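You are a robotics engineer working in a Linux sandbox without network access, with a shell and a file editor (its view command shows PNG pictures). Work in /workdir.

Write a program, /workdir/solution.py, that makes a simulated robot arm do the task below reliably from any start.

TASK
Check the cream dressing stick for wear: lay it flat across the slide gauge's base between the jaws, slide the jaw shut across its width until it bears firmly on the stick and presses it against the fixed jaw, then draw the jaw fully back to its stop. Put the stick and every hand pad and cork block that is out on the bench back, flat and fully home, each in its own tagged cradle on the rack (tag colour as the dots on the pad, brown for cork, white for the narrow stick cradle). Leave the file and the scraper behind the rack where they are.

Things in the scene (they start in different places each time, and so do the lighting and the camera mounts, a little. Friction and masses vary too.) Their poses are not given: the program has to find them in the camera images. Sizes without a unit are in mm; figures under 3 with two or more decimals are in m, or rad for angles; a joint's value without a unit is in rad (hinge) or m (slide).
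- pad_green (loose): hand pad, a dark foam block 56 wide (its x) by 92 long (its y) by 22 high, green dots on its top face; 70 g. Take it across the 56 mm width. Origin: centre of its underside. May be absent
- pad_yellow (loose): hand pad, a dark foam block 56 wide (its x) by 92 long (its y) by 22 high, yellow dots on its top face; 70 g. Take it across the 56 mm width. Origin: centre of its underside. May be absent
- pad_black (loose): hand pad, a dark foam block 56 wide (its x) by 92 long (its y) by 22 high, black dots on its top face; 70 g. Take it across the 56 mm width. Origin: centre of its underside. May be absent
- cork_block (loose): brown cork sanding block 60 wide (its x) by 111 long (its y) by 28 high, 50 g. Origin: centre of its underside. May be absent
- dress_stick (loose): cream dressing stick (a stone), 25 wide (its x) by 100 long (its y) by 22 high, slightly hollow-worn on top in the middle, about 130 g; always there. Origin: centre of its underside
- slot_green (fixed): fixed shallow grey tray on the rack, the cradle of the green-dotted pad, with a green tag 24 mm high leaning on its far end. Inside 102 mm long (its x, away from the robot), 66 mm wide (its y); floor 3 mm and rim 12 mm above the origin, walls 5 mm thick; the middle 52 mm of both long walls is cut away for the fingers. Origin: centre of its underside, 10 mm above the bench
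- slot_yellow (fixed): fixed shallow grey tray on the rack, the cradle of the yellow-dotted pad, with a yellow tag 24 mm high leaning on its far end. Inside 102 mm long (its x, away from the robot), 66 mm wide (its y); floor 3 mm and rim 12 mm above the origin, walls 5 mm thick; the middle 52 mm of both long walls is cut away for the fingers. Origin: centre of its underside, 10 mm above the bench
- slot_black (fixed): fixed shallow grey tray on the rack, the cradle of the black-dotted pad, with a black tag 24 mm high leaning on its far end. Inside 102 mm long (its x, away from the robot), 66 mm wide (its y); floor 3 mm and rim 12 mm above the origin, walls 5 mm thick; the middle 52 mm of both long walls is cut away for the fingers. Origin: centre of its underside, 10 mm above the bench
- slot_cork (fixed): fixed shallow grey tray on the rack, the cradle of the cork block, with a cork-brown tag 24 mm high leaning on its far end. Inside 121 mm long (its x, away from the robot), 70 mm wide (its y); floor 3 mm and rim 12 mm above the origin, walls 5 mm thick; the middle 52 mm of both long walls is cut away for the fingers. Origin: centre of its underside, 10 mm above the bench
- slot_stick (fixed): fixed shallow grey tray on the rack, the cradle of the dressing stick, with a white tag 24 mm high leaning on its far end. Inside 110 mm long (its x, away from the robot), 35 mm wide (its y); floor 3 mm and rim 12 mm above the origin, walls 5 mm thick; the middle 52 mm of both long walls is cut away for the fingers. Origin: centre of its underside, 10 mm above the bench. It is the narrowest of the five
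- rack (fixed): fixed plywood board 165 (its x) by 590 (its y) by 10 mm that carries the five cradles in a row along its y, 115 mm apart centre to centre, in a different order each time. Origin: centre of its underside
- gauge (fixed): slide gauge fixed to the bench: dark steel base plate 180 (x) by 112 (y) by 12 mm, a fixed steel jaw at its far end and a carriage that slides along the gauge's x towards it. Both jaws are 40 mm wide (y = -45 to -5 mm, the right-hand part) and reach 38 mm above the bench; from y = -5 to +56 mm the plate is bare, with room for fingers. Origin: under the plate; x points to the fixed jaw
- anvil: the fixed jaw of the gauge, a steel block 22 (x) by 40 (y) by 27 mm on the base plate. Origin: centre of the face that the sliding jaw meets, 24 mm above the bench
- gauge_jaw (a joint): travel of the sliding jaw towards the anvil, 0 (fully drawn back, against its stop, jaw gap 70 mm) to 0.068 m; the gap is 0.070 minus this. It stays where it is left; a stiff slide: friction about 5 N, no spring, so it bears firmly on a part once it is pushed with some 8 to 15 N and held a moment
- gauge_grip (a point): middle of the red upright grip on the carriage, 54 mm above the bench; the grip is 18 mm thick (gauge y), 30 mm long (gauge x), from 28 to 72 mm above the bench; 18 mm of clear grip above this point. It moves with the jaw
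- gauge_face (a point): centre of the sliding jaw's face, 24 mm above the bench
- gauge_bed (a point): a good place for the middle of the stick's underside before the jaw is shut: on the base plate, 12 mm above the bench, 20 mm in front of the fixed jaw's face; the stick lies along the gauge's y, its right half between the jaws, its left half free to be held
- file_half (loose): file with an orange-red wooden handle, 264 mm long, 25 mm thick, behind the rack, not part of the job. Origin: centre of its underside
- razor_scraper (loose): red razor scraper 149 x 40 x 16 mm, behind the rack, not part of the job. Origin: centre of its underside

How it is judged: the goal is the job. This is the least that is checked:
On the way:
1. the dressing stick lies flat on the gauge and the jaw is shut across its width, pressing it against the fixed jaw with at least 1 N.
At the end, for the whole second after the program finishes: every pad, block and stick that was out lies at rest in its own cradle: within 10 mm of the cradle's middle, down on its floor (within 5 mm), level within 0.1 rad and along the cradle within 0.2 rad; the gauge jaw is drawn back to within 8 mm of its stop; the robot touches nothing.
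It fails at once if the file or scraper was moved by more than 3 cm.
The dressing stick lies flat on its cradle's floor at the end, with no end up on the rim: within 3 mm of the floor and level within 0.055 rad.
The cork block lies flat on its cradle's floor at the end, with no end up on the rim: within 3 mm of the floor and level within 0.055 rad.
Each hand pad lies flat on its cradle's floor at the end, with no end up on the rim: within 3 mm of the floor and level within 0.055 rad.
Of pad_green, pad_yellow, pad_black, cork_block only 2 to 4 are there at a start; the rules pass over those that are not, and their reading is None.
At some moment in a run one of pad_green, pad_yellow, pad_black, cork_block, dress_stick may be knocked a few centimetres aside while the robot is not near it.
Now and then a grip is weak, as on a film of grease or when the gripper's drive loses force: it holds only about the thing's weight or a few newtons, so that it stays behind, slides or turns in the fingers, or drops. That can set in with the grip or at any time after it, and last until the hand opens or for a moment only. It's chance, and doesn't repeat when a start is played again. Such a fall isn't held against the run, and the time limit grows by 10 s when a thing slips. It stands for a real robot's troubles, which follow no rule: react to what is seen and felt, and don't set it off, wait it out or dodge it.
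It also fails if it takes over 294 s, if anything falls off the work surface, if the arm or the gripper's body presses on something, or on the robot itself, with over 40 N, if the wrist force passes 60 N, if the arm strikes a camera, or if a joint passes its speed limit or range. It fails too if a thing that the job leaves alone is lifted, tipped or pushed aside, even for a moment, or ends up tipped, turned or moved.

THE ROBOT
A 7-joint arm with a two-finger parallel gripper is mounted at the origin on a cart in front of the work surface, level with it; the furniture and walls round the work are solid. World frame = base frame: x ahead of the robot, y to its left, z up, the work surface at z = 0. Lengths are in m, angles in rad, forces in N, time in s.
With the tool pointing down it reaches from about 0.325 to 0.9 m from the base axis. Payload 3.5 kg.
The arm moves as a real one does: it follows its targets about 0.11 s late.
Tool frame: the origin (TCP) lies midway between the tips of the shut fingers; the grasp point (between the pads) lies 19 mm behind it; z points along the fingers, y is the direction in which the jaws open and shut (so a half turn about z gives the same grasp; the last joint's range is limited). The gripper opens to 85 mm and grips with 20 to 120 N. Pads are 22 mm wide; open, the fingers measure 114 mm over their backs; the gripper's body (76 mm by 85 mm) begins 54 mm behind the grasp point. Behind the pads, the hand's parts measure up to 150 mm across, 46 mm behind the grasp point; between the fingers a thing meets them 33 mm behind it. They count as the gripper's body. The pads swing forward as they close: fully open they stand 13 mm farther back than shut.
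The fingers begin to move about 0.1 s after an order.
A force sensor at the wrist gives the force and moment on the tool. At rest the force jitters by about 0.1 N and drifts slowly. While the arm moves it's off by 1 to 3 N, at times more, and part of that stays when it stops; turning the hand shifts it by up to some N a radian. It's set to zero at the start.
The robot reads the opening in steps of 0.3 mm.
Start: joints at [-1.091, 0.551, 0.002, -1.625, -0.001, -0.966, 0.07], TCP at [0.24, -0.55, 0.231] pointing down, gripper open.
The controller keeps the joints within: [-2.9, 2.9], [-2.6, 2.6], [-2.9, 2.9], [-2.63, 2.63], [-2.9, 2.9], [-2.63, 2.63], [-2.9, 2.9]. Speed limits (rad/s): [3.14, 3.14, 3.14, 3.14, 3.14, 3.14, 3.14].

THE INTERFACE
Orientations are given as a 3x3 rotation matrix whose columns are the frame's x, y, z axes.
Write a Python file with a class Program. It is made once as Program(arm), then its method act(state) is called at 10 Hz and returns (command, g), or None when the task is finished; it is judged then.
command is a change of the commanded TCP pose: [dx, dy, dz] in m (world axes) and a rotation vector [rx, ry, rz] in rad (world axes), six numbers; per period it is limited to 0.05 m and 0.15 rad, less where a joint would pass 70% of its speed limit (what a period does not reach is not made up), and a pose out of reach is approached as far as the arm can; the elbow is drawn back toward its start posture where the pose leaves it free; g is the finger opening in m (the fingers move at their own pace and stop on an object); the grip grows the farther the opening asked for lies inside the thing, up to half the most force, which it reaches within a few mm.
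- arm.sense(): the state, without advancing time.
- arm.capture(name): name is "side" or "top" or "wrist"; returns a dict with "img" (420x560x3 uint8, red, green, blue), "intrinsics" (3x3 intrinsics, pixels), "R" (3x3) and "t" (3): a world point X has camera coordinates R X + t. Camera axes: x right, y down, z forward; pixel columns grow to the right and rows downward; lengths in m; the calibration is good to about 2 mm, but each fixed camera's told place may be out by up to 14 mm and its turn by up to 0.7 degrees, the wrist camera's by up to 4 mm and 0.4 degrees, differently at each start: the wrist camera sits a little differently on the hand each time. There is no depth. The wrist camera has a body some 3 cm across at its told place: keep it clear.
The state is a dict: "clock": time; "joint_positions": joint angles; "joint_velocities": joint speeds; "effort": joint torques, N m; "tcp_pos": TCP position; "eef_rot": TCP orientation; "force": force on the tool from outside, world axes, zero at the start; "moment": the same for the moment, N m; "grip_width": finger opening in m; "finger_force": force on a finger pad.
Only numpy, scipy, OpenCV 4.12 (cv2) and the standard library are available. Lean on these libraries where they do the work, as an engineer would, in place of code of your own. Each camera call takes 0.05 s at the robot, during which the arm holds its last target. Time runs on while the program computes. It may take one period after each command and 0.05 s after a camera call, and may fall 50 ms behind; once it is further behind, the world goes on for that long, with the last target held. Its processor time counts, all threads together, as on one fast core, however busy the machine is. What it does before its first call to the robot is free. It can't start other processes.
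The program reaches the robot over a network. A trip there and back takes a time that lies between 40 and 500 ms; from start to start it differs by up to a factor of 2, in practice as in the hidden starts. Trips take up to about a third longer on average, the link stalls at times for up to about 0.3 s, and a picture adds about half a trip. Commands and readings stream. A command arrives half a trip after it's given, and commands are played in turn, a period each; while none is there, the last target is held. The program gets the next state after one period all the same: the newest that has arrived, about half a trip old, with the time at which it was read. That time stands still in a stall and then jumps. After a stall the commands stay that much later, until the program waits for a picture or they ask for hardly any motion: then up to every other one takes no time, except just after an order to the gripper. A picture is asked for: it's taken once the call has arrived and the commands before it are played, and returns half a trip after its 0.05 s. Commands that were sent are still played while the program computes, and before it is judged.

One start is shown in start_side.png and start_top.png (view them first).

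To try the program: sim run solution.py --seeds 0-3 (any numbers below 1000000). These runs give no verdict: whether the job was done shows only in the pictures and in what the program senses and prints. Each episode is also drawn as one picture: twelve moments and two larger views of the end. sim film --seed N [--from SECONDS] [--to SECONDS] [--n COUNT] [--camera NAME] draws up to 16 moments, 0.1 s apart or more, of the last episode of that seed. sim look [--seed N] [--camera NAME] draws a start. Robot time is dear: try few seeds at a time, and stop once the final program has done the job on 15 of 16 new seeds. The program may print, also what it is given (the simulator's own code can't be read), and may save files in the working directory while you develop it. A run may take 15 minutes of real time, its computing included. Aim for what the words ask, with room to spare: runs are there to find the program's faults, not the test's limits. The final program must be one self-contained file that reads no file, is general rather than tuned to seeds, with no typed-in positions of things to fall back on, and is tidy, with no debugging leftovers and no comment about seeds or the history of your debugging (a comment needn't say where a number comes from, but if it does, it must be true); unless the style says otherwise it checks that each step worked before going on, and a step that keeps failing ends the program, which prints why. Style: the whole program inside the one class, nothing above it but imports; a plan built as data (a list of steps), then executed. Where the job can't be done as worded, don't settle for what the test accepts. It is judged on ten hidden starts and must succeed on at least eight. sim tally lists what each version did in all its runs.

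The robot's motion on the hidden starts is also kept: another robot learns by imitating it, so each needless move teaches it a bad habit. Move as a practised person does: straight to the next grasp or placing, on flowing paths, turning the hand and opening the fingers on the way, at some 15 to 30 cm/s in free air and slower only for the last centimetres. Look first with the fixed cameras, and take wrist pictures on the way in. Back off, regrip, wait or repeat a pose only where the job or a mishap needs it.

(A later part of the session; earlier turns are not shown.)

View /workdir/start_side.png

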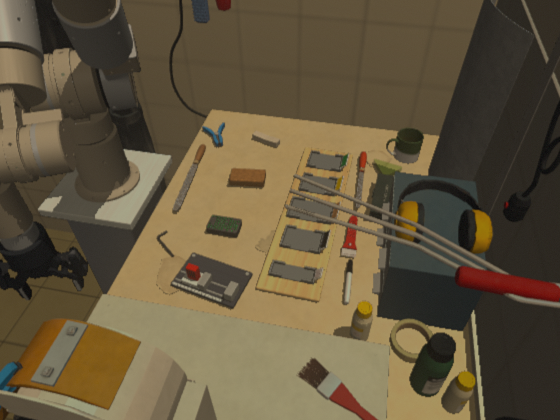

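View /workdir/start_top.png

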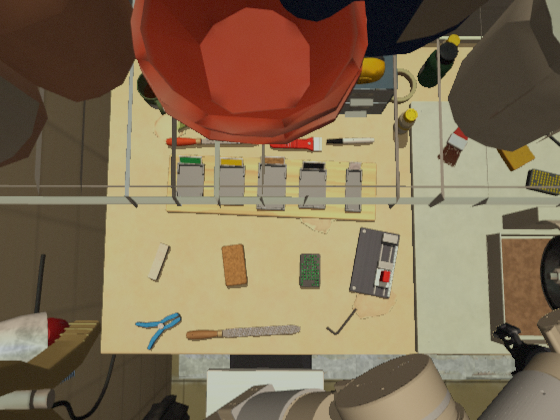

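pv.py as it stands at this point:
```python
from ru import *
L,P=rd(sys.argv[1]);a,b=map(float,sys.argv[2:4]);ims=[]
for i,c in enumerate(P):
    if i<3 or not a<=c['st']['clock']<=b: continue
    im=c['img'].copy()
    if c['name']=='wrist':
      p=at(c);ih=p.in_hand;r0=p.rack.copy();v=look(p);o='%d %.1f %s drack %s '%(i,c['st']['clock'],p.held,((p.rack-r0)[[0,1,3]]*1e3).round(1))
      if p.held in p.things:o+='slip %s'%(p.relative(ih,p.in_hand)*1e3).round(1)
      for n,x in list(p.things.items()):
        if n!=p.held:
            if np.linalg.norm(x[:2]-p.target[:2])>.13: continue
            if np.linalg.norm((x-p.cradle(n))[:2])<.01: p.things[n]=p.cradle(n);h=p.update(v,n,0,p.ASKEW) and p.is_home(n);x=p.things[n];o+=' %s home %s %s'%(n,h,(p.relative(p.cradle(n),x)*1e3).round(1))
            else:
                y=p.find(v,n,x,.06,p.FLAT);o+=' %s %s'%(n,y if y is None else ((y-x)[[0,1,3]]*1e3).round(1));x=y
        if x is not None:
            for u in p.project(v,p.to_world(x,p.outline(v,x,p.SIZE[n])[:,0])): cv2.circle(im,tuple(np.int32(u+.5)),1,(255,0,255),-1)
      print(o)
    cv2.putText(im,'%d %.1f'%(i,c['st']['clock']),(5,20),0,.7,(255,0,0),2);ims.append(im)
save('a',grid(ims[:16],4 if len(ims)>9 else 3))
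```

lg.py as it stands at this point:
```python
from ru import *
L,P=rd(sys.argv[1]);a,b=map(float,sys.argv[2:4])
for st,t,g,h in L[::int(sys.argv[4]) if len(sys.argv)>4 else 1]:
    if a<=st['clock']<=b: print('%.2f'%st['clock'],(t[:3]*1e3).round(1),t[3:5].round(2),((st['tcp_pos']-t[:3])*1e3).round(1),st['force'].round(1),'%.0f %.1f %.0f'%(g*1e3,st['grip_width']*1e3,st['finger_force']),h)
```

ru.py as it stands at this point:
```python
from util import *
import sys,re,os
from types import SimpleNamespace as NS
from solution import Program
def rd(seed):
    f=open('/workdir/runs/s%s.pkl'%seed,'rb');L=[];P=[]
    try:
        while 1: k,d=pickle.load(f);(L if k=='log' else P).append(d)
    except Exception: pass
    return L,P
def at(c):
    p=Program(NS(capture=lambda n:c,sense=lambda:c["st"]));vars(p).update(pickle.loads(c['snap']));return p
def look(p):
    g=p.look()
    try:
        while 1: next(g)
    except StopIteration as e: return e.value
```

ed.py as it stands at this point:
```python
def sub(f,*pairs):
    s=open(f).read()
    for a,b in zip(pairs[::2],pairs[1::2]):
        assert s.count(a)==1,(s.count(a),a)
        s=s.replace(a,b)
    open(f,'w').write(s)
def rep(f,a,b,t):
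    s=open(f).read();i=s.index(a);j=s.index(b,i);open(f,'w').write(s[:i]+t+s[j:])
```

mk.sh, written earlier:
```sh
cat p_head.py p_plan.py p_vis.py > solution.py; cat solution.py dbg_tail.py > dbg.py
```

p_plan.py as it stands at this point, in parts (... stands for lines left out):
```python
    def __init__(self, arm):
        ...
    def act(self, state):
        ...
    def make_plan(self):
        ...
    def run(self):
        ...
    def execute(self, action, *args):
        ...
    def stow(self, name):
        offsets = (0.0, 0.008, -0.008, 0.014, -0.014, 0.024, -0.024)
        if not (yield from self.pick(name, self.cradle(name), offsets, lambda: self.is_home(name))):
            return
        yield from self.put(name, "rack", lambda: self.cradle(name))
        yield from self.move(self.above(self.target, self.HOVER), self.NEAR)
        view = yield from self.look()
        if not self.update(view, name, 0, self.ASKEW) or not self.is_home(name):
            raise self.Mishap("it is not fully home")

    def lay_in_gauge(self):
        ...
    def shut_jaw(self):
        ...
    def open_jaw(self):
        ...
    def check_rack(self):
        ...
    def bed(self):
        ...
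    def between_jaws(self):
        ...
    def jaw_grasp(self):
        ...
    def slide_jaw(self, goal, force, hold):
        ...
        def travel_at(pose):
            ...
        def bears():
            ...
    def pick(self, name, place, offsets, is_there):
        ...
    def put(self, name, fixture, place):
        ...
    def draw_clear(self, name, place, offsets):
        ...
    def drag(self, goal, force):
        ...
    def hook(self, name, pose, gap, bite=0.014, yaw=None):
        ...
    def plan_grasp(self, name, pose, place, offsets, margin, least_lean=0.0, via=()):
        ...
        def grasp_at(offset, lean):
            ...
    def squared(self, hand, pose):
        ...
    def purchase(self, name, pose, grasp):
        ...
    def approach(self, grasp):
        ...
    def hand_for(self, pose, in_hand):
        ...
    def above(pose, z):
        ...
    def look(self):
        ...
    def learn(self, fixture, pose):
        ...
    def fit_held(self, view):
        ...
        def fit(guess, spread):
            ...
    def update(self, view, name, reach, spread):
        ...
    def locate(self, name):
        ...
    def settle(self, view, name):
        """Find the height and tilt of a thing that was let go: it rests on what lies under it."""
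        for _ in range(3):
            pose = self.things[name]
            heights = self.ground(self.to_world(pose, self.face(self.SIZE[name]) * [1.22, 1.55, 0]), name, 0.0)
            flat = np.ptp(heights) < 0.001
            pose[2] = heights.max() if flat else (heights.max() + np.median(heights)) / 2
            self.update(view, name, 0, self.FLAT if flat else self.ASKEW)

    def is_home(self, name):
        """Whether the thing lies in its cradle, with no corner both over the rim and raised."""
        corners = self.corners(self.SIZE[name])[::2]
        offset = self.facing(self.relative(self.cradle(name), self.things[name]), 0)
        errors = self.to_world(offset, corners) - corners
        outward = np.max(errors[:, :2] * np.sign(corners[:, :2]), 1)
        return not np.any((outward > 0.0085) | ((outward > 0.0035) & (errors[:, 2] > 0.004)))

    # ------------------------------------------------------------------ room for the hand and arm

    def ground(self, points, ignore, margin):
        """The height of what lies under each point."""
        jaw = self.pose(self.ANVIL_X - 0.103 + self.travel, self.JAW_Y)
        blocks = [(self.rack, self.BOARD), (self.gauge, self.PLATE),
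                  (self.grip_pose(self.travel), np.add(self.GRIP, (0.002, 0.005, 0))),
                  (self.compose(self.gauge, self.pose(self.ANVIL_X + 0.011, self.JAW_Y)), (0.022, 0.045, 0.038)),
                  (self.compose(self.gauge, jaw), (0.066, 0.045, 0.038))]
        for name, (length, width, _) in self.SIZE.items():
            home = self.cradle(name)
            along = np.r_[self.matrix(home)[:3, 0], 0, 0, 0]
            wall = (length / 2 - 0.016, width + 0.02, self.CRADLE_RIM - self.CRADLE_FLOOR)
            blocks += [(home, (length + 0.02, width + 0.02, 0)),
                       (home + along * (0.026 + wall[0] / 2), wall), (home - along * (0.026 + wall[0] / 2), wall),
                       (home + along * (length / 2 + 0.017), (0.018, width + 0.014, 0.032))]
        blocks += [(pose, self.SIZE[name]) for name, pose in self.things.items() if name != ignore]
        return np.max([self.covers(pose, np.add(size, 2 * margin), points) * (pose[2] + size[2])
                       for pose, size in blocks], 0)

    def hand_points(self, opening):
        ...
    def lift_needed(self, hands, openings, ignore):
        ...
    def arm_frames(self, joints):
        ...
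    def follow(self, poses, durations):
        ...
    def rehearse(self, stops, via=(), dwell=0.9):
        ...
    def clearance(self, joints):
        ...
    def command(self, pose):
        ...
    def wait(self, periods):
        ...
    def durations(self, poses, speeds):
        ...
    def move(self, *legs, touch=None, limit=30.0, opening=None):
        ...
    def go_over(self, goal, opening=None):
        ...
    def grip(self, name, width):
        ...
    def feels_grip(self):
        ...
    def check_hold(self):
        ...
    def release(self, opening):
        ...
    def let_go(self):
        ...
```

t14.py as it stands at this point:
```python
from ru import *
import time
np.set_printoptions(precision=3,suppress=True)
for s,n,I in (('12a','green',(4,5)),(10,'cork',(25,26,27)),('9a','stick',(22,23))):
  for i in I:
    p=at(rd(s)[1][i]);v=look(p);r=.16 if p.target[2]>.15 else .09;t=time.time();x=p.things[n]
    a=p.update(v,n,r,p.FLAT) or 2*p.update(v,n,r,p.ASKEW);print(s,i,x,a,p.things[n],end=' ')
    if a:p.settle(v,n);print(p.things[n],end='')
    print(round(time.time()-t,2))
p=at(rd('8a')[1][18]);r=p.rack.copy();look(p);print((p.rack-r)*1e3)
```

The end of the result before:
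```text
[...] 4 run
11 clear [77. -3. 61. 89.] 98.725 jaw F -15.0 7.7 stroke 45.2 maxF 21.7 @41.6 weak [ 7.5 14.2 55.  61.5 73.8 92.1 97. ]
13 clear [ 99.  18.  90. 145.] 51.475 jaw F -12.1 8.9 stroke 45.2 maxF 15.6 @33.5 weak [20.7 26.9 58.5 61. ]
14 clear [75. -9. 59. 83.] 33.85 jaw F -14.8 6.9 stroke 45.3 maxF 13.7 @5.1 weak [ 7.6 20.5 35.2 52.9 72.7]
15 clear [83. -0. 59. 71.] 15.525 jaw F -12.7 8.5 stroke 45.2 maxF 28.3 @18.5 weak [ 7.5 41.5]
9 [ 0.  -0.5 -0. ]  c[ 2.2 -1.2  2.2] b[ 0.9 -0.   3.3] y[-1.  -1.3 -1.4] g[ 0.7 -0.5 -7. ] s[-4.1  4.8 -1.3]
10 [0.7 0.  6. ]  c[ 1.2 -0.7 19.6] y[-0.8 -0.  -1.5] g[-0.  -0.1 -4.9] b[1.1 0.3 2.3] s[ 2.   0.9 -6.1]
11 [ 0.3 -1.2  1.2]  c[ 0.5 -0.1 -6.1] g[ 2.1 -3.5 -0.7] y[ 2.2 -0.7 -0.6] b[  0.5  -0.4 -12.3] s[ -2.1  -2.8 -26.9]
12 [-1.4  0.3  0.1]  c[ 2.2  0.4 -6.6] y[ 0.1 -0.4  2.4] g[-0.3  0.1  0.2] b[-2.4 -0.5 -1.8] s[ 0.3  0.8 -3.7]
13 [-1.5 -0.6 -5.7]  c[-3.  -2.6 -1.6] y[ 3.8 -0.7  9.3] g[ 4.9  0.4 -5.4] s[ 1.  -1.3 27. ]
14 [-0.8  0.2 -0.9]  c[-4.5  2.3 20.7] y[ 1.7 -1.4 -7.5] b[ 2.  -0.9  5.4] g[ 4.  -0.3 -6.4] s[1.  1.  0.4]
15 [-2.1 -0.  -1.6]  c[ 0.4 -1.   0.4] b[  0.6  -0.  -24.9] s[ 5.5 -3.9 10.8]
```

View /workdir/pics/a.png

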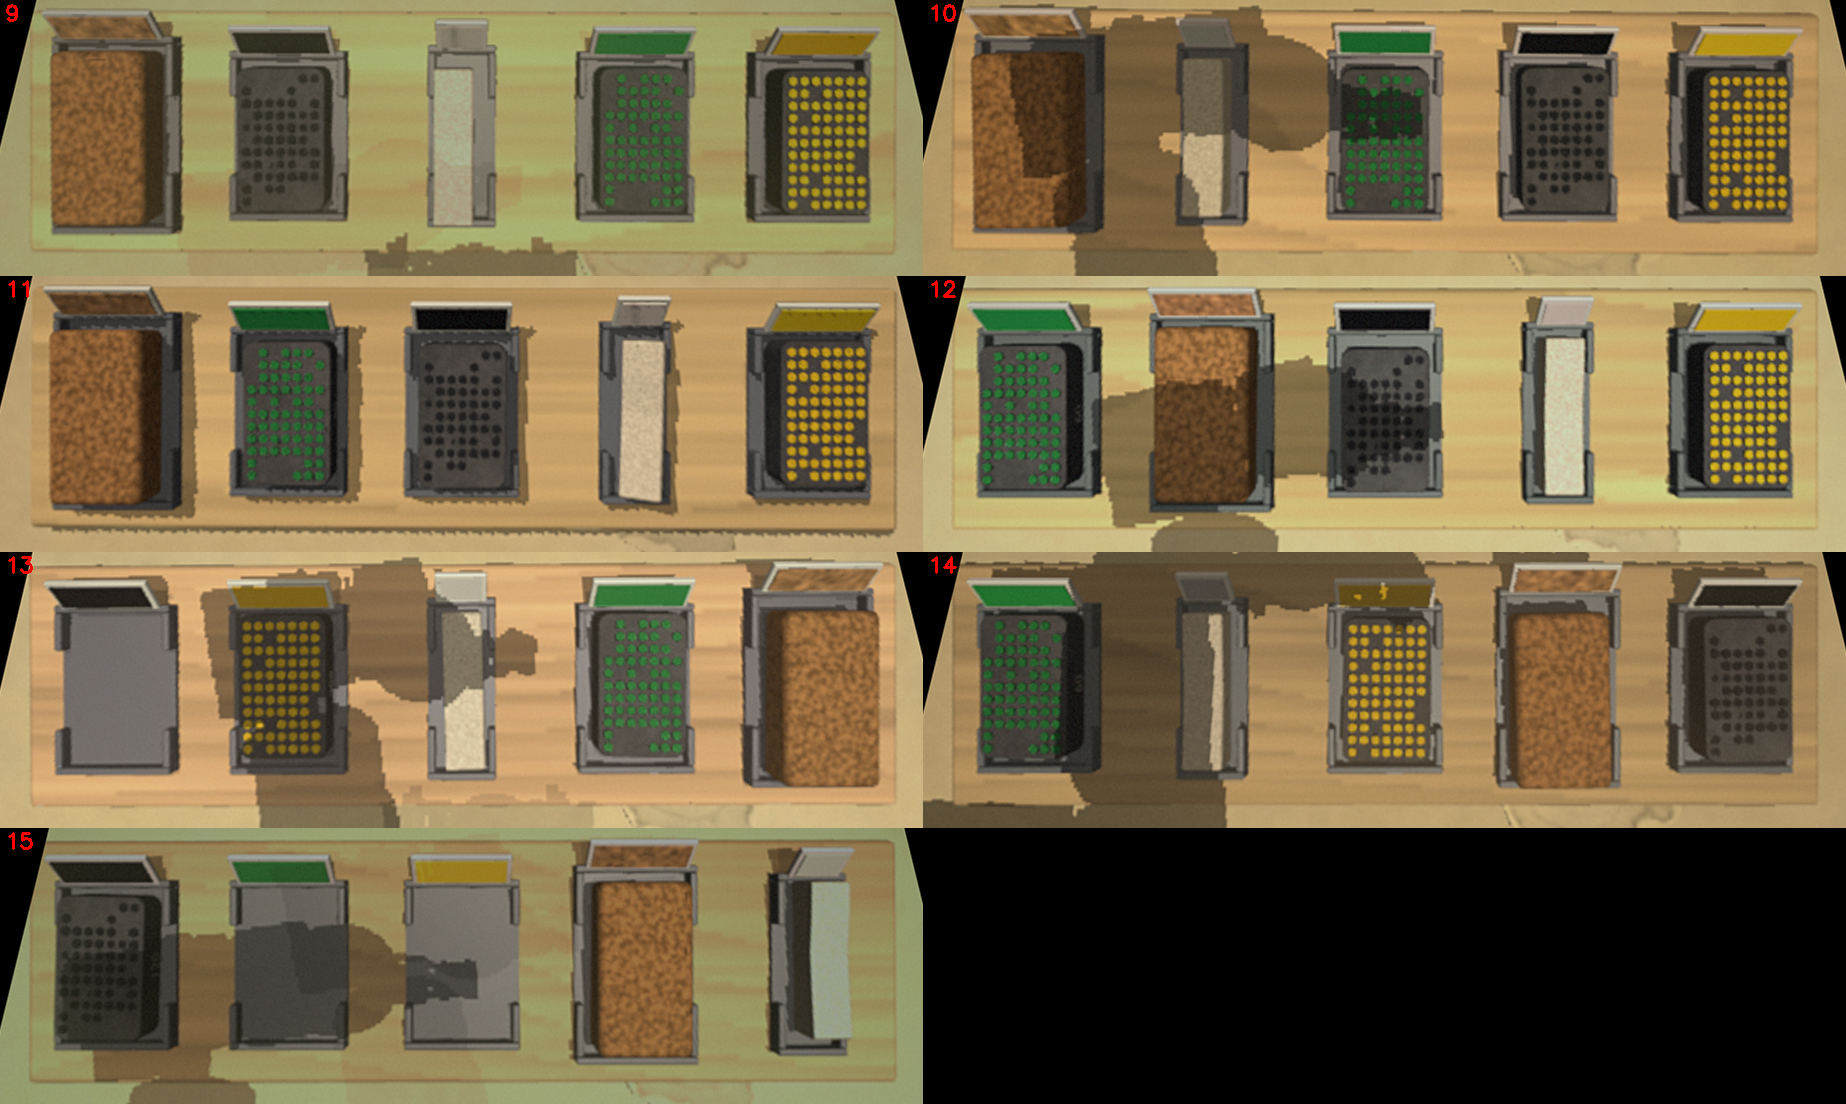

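```bash
cd /workdir && export OMP_NUM_THREADS=1; cp runs/s11.pkl runs/s11c.pkl; python3 pv.py 11 31 62; python3 lg.py 11 33 36 2;python3 lg.py 11 46 53 3; python3 - <<'E'
from ru import *
np.set_printoptions(precision=3,suppress=True)
for c in rd(11)[1][11:19]:
    p=at(c)
    if p.held: continue
    list(p.locate('stick'));print(c['st']['clock'],p.relative(p.cradle('stick'),p.things['stick']),p.is_home('stick'))
E
python3 lg.py 15 17.8 19
```

View /workdir/pics/a.png

```text
11 31.3 stick drack [ 0.6  0.6 -1.9] slip [ 2.1  0.5 -9.5  0.  -6.2  0. ]
12 32.0 None drack [ 0.2  0.  -0.6]  stick home False [   7.5   -3.1   29.   -59.4 -334.2 -141. ]
13 32.9 None drack [-0.7 -0.   0.4]  stick [ 4.9 -0.6 -5.2]
14 35.9 None drack [ 0.1 -0.2 -0. ]  stick [-20.4   5.5  -7.1]
15 38.9 None drack [-0.2  0.1 -0.2]  stick [-19.    3.1 -14.9]
16 43.1 None drack [0.5 0.  0.3]  stick home False [  -0.8   -5.2    7.4  -29.8  -84.  -321.4]
17 46.2 None drack [-0.6  0.1 -1.4]  stick home False [  -1.    -5.5    5.7  -24.9    0.9 -359.2]
18 48.4 None drack [-2.9 -4.3  1.8]  yellow [-1.2  0.2  0.3] black None
19 53.1 None drack [0. 0. 0.]  yellow [-0.8  5.4 17.4]
20 56.0 None drack [0. 0. 0.]  yellow [ 0.8 -0.8  3.5]
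21 60.7 yellow drack [4.1 4.6 1.2] slip [ 0.9 -0.   0.   0.   0.   0. ] stick home True [ -5.2   7.3  -7.2  23.7  79.2 222.6]
33.32 [ 674.4 -122.4   99.4] [-0.12  0.17] [ 0.8  3.  18.7] [1.5 0.2 0.3] 45 44.9 0 None
33.52 [ 674.  -123.8   83.9] [-0.13  0.21] [ 1.1  1.5 22.5] [1.5 0.2 0.4] 45 44.9 0 None
33.72 [ 674.  -123.8   77.6] [-0.13  0.21] [-0.2  0.4  7.5] [ 1.   0.1 -0.7] 45 44.9 0 None
33.92 [ 674.  -123.8   71.6] [-0.13  0.21] [-0.2  0.4  8.5] [1.6 0.1 0.4] 45 44.9 0 None
34.12 [ 674.  -123.8   65.6] [-0.13  0.21] [0.3 0.2 8.9] [ 1.4 -0.3  0. ] 45 44.9 0 None
34.32 [ 674.  -123.8   61.4] [-0.13  0.21] [0.1 0.2 6.3] [1.1 0.3 0.1] 45 44.9 0 None
34.52 [ 674.  -123.8   60.8] [-0.13  0.21] [-0.   0.2  1.7] [1.3 0.1 0.1] 45 44.9 0 None
34.72 [ 674.  -123.8   60.8] [-0.13  0.21] [0.2 0.1 0.4] [ 1.3  0.3 -0.2] 25 44.9 0 None
34.92 [ 674.  -123.8   60.8] [-0.13  0.21] [0.3 0.2 0.5] [ 1.5  0.2 -0.1] 17 25.9 0 None
35.12 [ 674.  -123.8   60.8] [-0.13  0.21] [0.2 0.2 0.4] [1.5 0.3 0.1] 17 17.1 0 None
35.32 [ 675.  -123.9   75.8] [-0.13  0.17] [ -0.8   0.3 -14.7] [1.5 0.3 0. ] 45 17.1 0 None
35.52 [ 677.6 -124.2  110.2] [-0.11  0.09] [ -3.5   0.7 -43.6] [ 1.5  0.4 -1.8] 45 36.4 0 None
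35.72 [ 678.3 -124.2  119.1] [-0.1   0.06] [ -0.5   0.  -16.6] [1.3 1.  1. ] 45 44.9 0 None
35.92 [ 678.  -123.9  116.8] [-0.1   0.07] [ 1.6 -0.4  5.8] [1.2 0.2 1.2] 45 44.9 0 None
46.12 [ 629.4 -116.4  111.8] [-0.11 -0.43] [ 6.5 -1.1 -7.8] [0.4 0.4 1.8] 45 44.9 0 None
46.66 [606.6 -96.  108.5] [-0.25 -0.31] [ 19.8 -20.2   2.4] [-0.1 -0.   0.6] 50 49.2 0 None
46.96 [560.9 -55.  101.9] [-0.53 -0.08] [ 38.4 -34.6   4.8] [-0.5 -0.5  0.7] 50 49.9 0 None
47.26 [515.2 -14.   95.4] [-0.81  0.15] [ 39.6 -33.2   4.4] [1.8 0.6 0. ] 50 49.9 0 None
47.56 [469.4  27.   88.8] [-1.09  0.38] [ 40.  -34.5   4.8] [0.  0.6 0.3] 50 49.9 0 None
47.86 [424.5  67.3  82.3] [-1.36  0.6 ] [ 39.4 -34.7   4.1] [ 0.7 -0.7 -0.6] 50 49.9 0 None
48.16 [408.8  81.4  80. ] [-1.46  0.68] [ 12.2 -12.    1. ] [-0.4 -0.8 -1.8] 50 49.9 0 None
48.66 [407.7  89.1  75.9] [-1.45  0.68] [ 1.8 -7.3  4.3] [-0.3 -1.3 -0.7] 50 49.9 0 None
48.96 [403.2 120.8  58.4] [-1.45  0.68] [  5.  -28.2  15.9] [-0.5 -2.1 -0.5] 50 49.9 0 None
49.26 [401.4 133.6  35.2] [-1.45  0.68] [ 1.6 -8.9 20.1] [-0.4 -0.9 -0.2] 50 49.9 0 None
49.56 [401.4 133.6  25. ] [-1.45  0.68] [-0.2  0.3  8.2] [-0.5 -1.3 -0.6] 50 49.9 0 None
49.86 [401.4 133.6  16. ] [-1.45  0.68] [ 0.5 -0.   8.2] [-0.4 -1.1 -0.7] 50 49.9 0 None
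50.16 [405.1 121.4  12.1] [-1.52  0.68] [-3.8 12.   3.3] [-0.1 -0.9 -0.7] 50 49.9 0 None
50.46 [415.  100.2  15.8] [-1.71  0.68] [-7.6 18.2 -3.1] [-0.1  0.5  0.3] 50 49.9 1 None
50.76 [415.5 101.4  20.1] [-1.72  0.68] [-0.7 -2.5 -3.5] [-1.4 -1.6 -1.2] 50 49.9 0 None
51.06 [415.5 101.4  39.6] [-1.72  0.68] [  0.6   0.8 -18.2] [-0.7 -0.9 -1.3] 50 49.9 0 None
51.36 [415.4  97.1  65.7] [-1.6   0.64] [  0.1   4.4 -20.2] [-0.6 -1.1 -0.6] 76 54.7 0 None
51.66 [415.1  85.5  69.4] [-1.26  0.52] [-0.7 10.5 -1.5] [-1.  -0.4 -0.5] 76 76.1 0 None
51.96 [414.8  73.6  72.7] [-0.92  0.41] [-1.2 11.7 -1.6] [ 0.1 -0.6 -0.4] 76 76.1 0 None
52.26 [414.5  61.8  75.9] [-0.58  0.29] [-2.3 11.6 -1.6] [ 0.5 -0.9 -0.4] 76 76.1 0 None
52.56 [414.2  50.4  79.1] [-0.25  0.18] [-1.4 11.  -1.4] [ 0.6 -0.2 -0.2] 76 76.1 0 None
52.86 [414.2  46.9  80. ] [-0.15  0.15] [-2.   3.8  1.1] [ 1.2 -0.3 -0.3] 76 76.1 0 None
32.0083 [ 0.026 -0.002  0.041 -0.038  0.089  0.004] False
32.925 [ 0.031 -0.007  0.043 -0.041  0.062 -0.222] False
35.9167 [ 0.031 -0.003  0.042 -0.035  0.11  -0.002] False
38.9167 [ 0.006 -0.003  0.016 -0.051 -0.139 -0.235] False
43.075 [ 0.005 -0.003  0.032 -0.054 -0.426 -0.011] False
46.2167 [-0.001  0.003  0.006 -0.026  0.048  0.391] True
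17.88 [421.6 -25.    2.5] [0.25 0.  ] [-0.7  0.3  8.2] [-1.7 -0.2  0.1] 45 44.9 0 None
17.98 [421.6 -25.    2.5] [0.25 0.  ] [-1.1  0.2  3. ] [-1.6 -0.1  0.3] 45 44.9 0 None
18.08 [421.6 -25.    2.5] [0.25 0.  ] [-0.6  0.1  1.1] [-1.6 -0.4  0.4] 25 44.9 0 None
18.18 [421.6 -25.    2.5] [0.25 0.  ] [0.2 0.2 0.8] [-1.5 -0.6  0.4] 25 44.9 0 None
18.28 [421.6 -25.    2.5] [0.25 0.  ] [0.6 0.2 0.8] [-1.5 -0.5  0.3] 17 43.7 0 None
18.38 [421.6 -25.    2.5] [0.25 0.  ] [0.9 0.2 0.8] [-1.4 -0.6  0.2] 17 29.1 0 None
18.48 [421.6 -25.    2.5] [0.25 0.  ] [0.8 0.1 0.7] [-2.5  3.9 27.9] 17 24.1 42 None
18.58 [421.6 -25.    4.8] [0.25 0.  ] [ 1.   0.2 -1.4] [-0.5  1.5  7.7] 17 23.6 60 stick
18.68 [421.6 -25.   11.3] [0.25 0.  ] [ 1.   0.2 -7.9] [-1.3  0.9  8.2] 17 23.6 60 stick
18.78 [421.6 -25.   22. ] [0.25 0.  ] [  0.9   0.2 -18.6] [-0.8 -0.4 -0.4] 17 23.6 59 stick
18.88 [421.6 -25.   35. ] [0.25 0.  ] [ -1.2   0.2 -29.4] [-2.4 -0.  -1.7] 17 23.6 59 stick
18.98 [421.9 -26.3  47.1] [ 0.24 -0.  ] [ -1.3   1.4 -34. ] [-1.8 -1.2 -1.4] 17 23.6 59 stick
Traceback (most recent call last):
  File "<stdin>", line 6, in <module>
  File "/workdir/solution.py", line 471, in locate
    raise self.Mishap("it is not in sight")
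solution.Program.Mishap: it is not in sight
```

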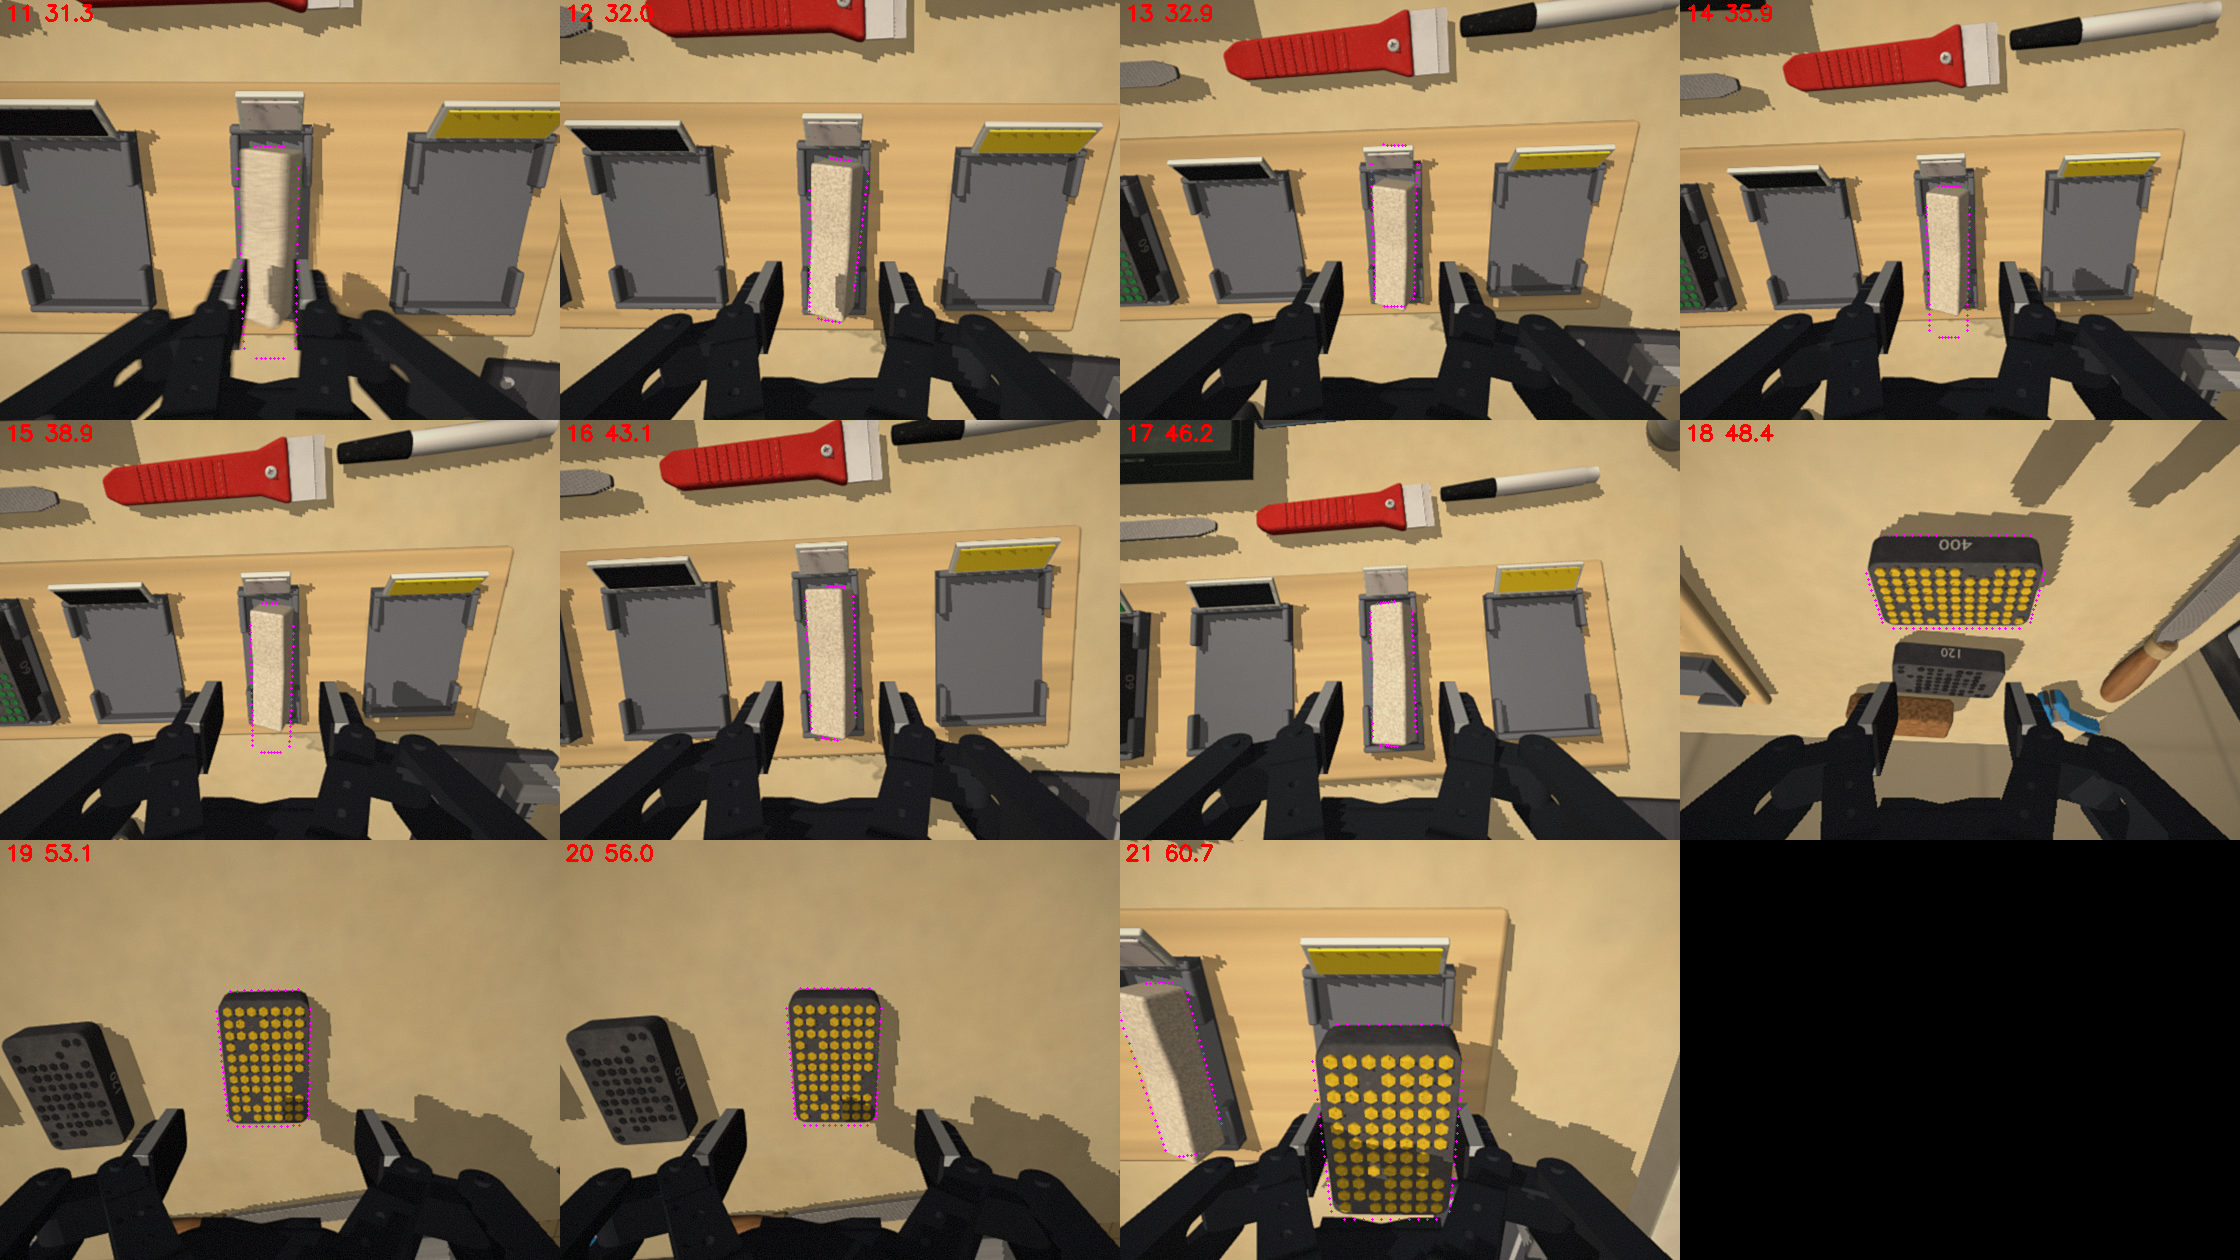

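```bash
cd /workdir && export OMP_NUM_THREADS=1; cat > e7.py <<'E'
from ed import *
f='p_plan.py'
rep(f,'''            heights = self.ground(self.to_world(pose, self.face''','''    def is_home''','''            footprint = self.to_world(pose, self.face(self.SIZE[name]) * [1.25, 1.67, 0])
            heights = self.ground(footprint, name, 0.002, tags=False)
            relief = np.ptp(heights)
            pose[2] = (heights.max() + np.median(heights)) / 2
            self.update(view, name, 0, self.FLAT + relief * self.pose(z=0.1, pitch=2, roll=15))

''')
sub(f,'def ground(self, points, ignore, margin):','def ground(self, points, ignore, margin, tags=True):',
'''(home - along * (0.026 + wall[0] / 2), wall),
                       (home + along * (length / 2 + 0.017), (0.018, width + 0.014, 0.032))]
''','''(home - along * (0.026 + wall[0] / 2), wall)]
            if tags:
                blocks.append((home + along * (length / 2 + 0.017), (0.018, width + 0.014, 0.032)))
''',
'''lies in its cradle, with no corner''','''lies level in its cradle, with no corner''',
'''        return not np.any((outward > 0.0085) | ((outward > 0.0035) & (errors[:, 2] > 0.004)))
''','''        on_rim = (outward > 0.0085) | ((outward > 0.0035) & (errors[:, 2] > 0.004))
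        return not on_rim.any() and abs(offset[5]) < 0.13
''')
E
python3 e7.py; sh mk.sh; cat > t17.py <<'E'
from ru import *
np.set_printoptions(precision=3,suppress=True)
def loc(s,i,n):
    p=at(rd(s)[1][i])
    try: list(p.locate(n));print(s,i,n,p.relative(p.cradle(n),p.things[n]),p.is_home(n))
    except p.Mishap as e: print(s,i,e)
for i in range(12,18): loc('11c',i,'stick')
loc('11b',12,'stick');loc('11b',14,'stick');loc('12a',5,'green');loc(10,14,'yellow');loc(10,24,'cork');loc(10,25,'cork')
for s in [0,1,2,3,4,5,6,7,8,9,10,'11b','11c',12,13,14,15]:
    for i,c in enumerate(rd(s)[1]):
        if i<3: continue
        p=at(c)
        for n in ('stick','cork'):
            if n in p.things and not p.held and np.linalg.norm((p.target-p.cradle(n))[:2])<.04 and p.target[2]<.09 and np.linalg.norm((p.things[n]-p.cradle(n))[:2])<.005:
                v=look(p);p.things[n]=p.cradle(n);print(s,i,n,p.update(v,n,0,p.ASKEW) and p.is_home(n),p.relative(p.cradle(n),p.things[n]))
E
python3 t17.py
```

```text
11c 12 stick [-0.     0.004  0.008 -0.045 -0.058  0.326] False
11c 13 stick [ 0.024 -0.005  0.004 -0.03   0.    -0.333] False
11c 14 stick [ 0.001 -0.004  0.008 -0.047 -0.062 -0.316] False
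11c 15 stick [ 0.003  0.004  0.011 -0.047 -0.059  0.327] False
11c 16 stick [-0.001 -0.005  0.006 -0.028 -0.038 -0.359] False
11c 17 stick [-0.001 -0.006  0.006 -0.025 -0.    -0.363] False
11b 12 stick [ 0.001  0.004  0.01  -0.049 -0.063  0.289] False
11b 14 stick [-0.001 -0.004  0.004  0.007 -0.071  0.008] True
12a 5 green [-0.069 -0.115  0.002  0.048 -0.435 -0.017] False
10 14 yellow [-0.076  0.078  0.005 -0.028 -0.428  0.003] False
10 24 cork [-0.036 -0.011  0.011 -0.008  0.076 -0.053] False
10 25 cork [-0.035 -0.011  0.011 -0.006  0.091 -0.069] False
0 12 cork True [ 0.005 -0.001  0.002  0.003  0.003 -0.013]
0 19 stick False [ 0.005  0.001  0.005  0.001 -0.1    0.014]
1 17 stick False [ 0.004 -0.002  0.004 -0.002 -0.066  0.009]
2 5 cork True [ 0.003 -0.001  0.002 -0.004 -0.017 -0.016]
2 15 stick True [ 0.003 -0.001  0.005 -0.004 -0.08  -0.011]
3 11 stick True [-0.001  0.     0.002 -0.004 -0.032 -0.005]
3 14 cork False [ 0.001 -0.002  0.011  0.171  0.009  0.002]
3 15 cork False [ 0.001 -0.002  0.012  0.173  0.008 -0.002]
3 17 cork True [ 0.002 -0.     0.002 -0.002 -0.009 -0.005]
4 8 stick True [ 0.003 -0.001  0.002 -0.002 -0.065  0.025]
4 11 cork True [ 0.003 -0.001  0.001  0.008 -0.038  0.   ]
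5 8 stick True [ 0.003  0.     0.005 -0.009 -0.056  0.011]
5 11 stick False [ 0.004  0.     0.003 -0.004 -0.04   0.007]
6 12 stick True [-0.     0.     0.002 -0.011 -0.024  0.015]
7 15 stick True [ 0.002 -0.002  0.005 -0.008 -0.069 -0.098]
8 11 stick True [ 0.001  0.     0.002  0.    -0.061  0.01 ]
9 23 stick True [ 0.002  0.001  0.004 -0.004 -0.094  0.053]
9 27 cork True [ 0.    -0.002  0.001  0.011 -0.004 -0.022]
10 9 stick True [ 0.001  0.001  0.002 -0.007 -0.048  0.024]
10 27 cork True [-0.    -0.002  0.002  0.029 -0.006 -0.012]
11b 12 stick False [ 0.    -0.004  0.009 -0.049 -0.076 -0.309]
11b 14 stick True [-0.002 -0.004  0.002  0.008 -0.047  0.005]
11c 12 stick False [ 0.007 -0.003  0.029 -0.059 -0.334 -0.141]
11c 34 cork True [ 0.    -0.001  0.002  0.005 -0.02  -0.012]
12 8 cork True [ 0.003 -0.     0.002 -0.002 -0.013 -0.007]
12 24 stick True [ 0.002  0.     0.005 -0.008 -0.069 -0.001]
13 8 stick True [ 0.002 -0.001  0.003  0.022 -0.079  0.007]
13 12 cork True [ 0.    -0.001  0.002 -0.001 -0.011 -0.011]
14 13 cork True [-0.005 -0.     0.001  0.003 -0.004 -0.004]
14 23 stick True [ 0.001  0.001  0.004 -0.008 -0.065  0.006]
15 12 stick True [ 0.001 -0.     0.004 -0.001 -0.069 -0.004]
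15 16 cork True [ 0.001 -0.     0.003 -0.004 -0.029  0.002]
```

```bash
cd /workdir && export OMP_NUM_THREADS=1; cat > e8.py <<'E'
from ed import *
f='p_plan.py'
sub(f,'''        if not self.update(view, name, 0, self.ASKEW) or not self.is_home(name):
''','''        if not self.settle(view, name) or not self.is_home(name):
''','''        """Find the height and tilt of a thing that was let go: it rests on what lies under it."""
        for _ in range(3):
''','''        """Measure a thing that was let go and rests on whatever lies under it; False if not seen."""
        seen = False
        for _ in range(3):
''','''            self.update(view, name, 0, self.FLAT + relief * self.pose(z=0.1, pitch=2, roll=15))
''','''            seen |= self.update(view, name, 0, self.FLAT + relief * self.pose(z=0.1, pitch=2, roll=15))
        return seen
''')
sub('t17.py','p.update(v,n,0,p.ASKEW)','p.settle(v,n)',"('stick','cork')","p.SIZE")
E
python3 e8.py; sh mk.sh; python3 t17.py | tail -n +13 | grep -E "stick|False|cork"
```

```text
0 12 cork True [ 0.005 -0.001  0.002  0.003  0.003 -0.015]
0 19 stick False [ 0.004  0.001  0.004  0.002 -0.08   0.012]
1 8 black False [ 0.011 -0.     0.002  0.004 -0.022 -0.003]
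1 17 stick False [ 0.004 -0.002  0.004 -0.003 -0.074  0.014]
2 5 cork True [ 0.004 -0.001  0.002 -0.004 -0.021 -0.018]
2 15 stick True [ 0.003 -0.001  0.006 -0.004 -0.079 -0.013]
2 18 yellow False [-0.002 -0.001  0.007  0.175  0.007 -0.011]
2 19 yellow False [ 0.002 -0.001  0.006  0.175  0.008 -0.012]
3 11 stick True [ 0.001 -0.     0.005 -0.005 -0.063 -0.023]
3 14 cork False [ 0.001 -0.002  0.011  0.171  0.01   0.003]
3 15 cork False [ 0.001 -0.002  0.011  0.173  0.01   0.003]
3 17 cork True [ 0.002 -0.     0.002 -0.001 -0.015 -0.006]
4 8 stick True [ 0.003 -0.001  0.003 -0.002 -0.073  0.021]
4 11 cork True [ 0.003 -0.001  0.002  0.008 -0.043 -0.003]
4 17 yellow False [ 0.005 -0.     0.003  0.003 -0.024 -0.008]
4 21 black False [ 0.01   0.     0.002  0.1   -0.015 -0.008]
5 8 stick False [ 0.004 -0.     0.006 -0.01  -0.068 -0.001]
5 11 stick False [ 0.005  0.     0.004 -0.003 -0.056 -0.009]
5 18 green False [ 0.006 -0.     0.004  0.007 -0.034 -0.009]
6 12 stick True [ 0.001 -0.     0.004 -0.012 -0.055 -0.004]
7 15 stick False [ 0.002 -0.003  0.005 -0.007 -0.066 -0.158]
8 11 stick True [ 0.001 -0.     0.003  0.    -0.076  0.009]
9 23 stick False [ 0.002  0.003  0.004 -0.004 -0.072  0.159]
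9 27 cork True [ 0.    -0.002  0.001  0.01  -0.003 -0.02 ]
10 9 stick True [ 0.002  0.     0.004 -0.008 -0.073  0.001]
10 21 green False [ 0.005 -0.     0.005  0.001 -0.036 -0.001]
10 27 cork True [-0.    -0.002  0.002  0.029 -0.01  -0.016]
11b 12 stick False [ 0.001 -0.006  0.009 -0.075 -0.088 -0.403]
11b 14 stick True [-0.001 -0.004  0.004  0.007 -0.07   0.015]
11c 12 stick False [-0.001 -0.006  0.009 -0.07  -0.079 -0.441]
11c 34 cork True [ 0.    -0.001  0.002  0.005 -0.021 -0.013]
12 8 cork True [ 0.003 -0.     0.002 -0.003 -0.018 -0.007]
12 16 black False [ 0.01  -0.001  0.005  0.003 -0.041 -0.006]
12 24 stick True [ 0.002  0.001  0.005 -0.009 -0.066  0.027]
13 8 stick True [ 0.002 -0.001  0.004  0.021 -0.078  0.012]
13 12 cork True [ 0.    -0.001  0.002 -0.001 -0.022 -0.011]
14 5 black False [ 0.008 -0.001  0.003  0.006 -0.03   0.021]
14 8 green False [ 0.009 -0.     0.005 -0.011 -0.042 -0.002]
14 13 cork True [-0.005 -0.001  0.002  0.002 -0.014 -0.009]
14 23 stick True [ 0.002  0.001  0.005 -0.009 -0.067  0.007]
15 12 stick True [ 0.001  0.     0.004 -0.001 -0.066  0.008]
15 16 cork True [ 0.001 -0.     0.003 -0.005 -0.037  0.004]
```

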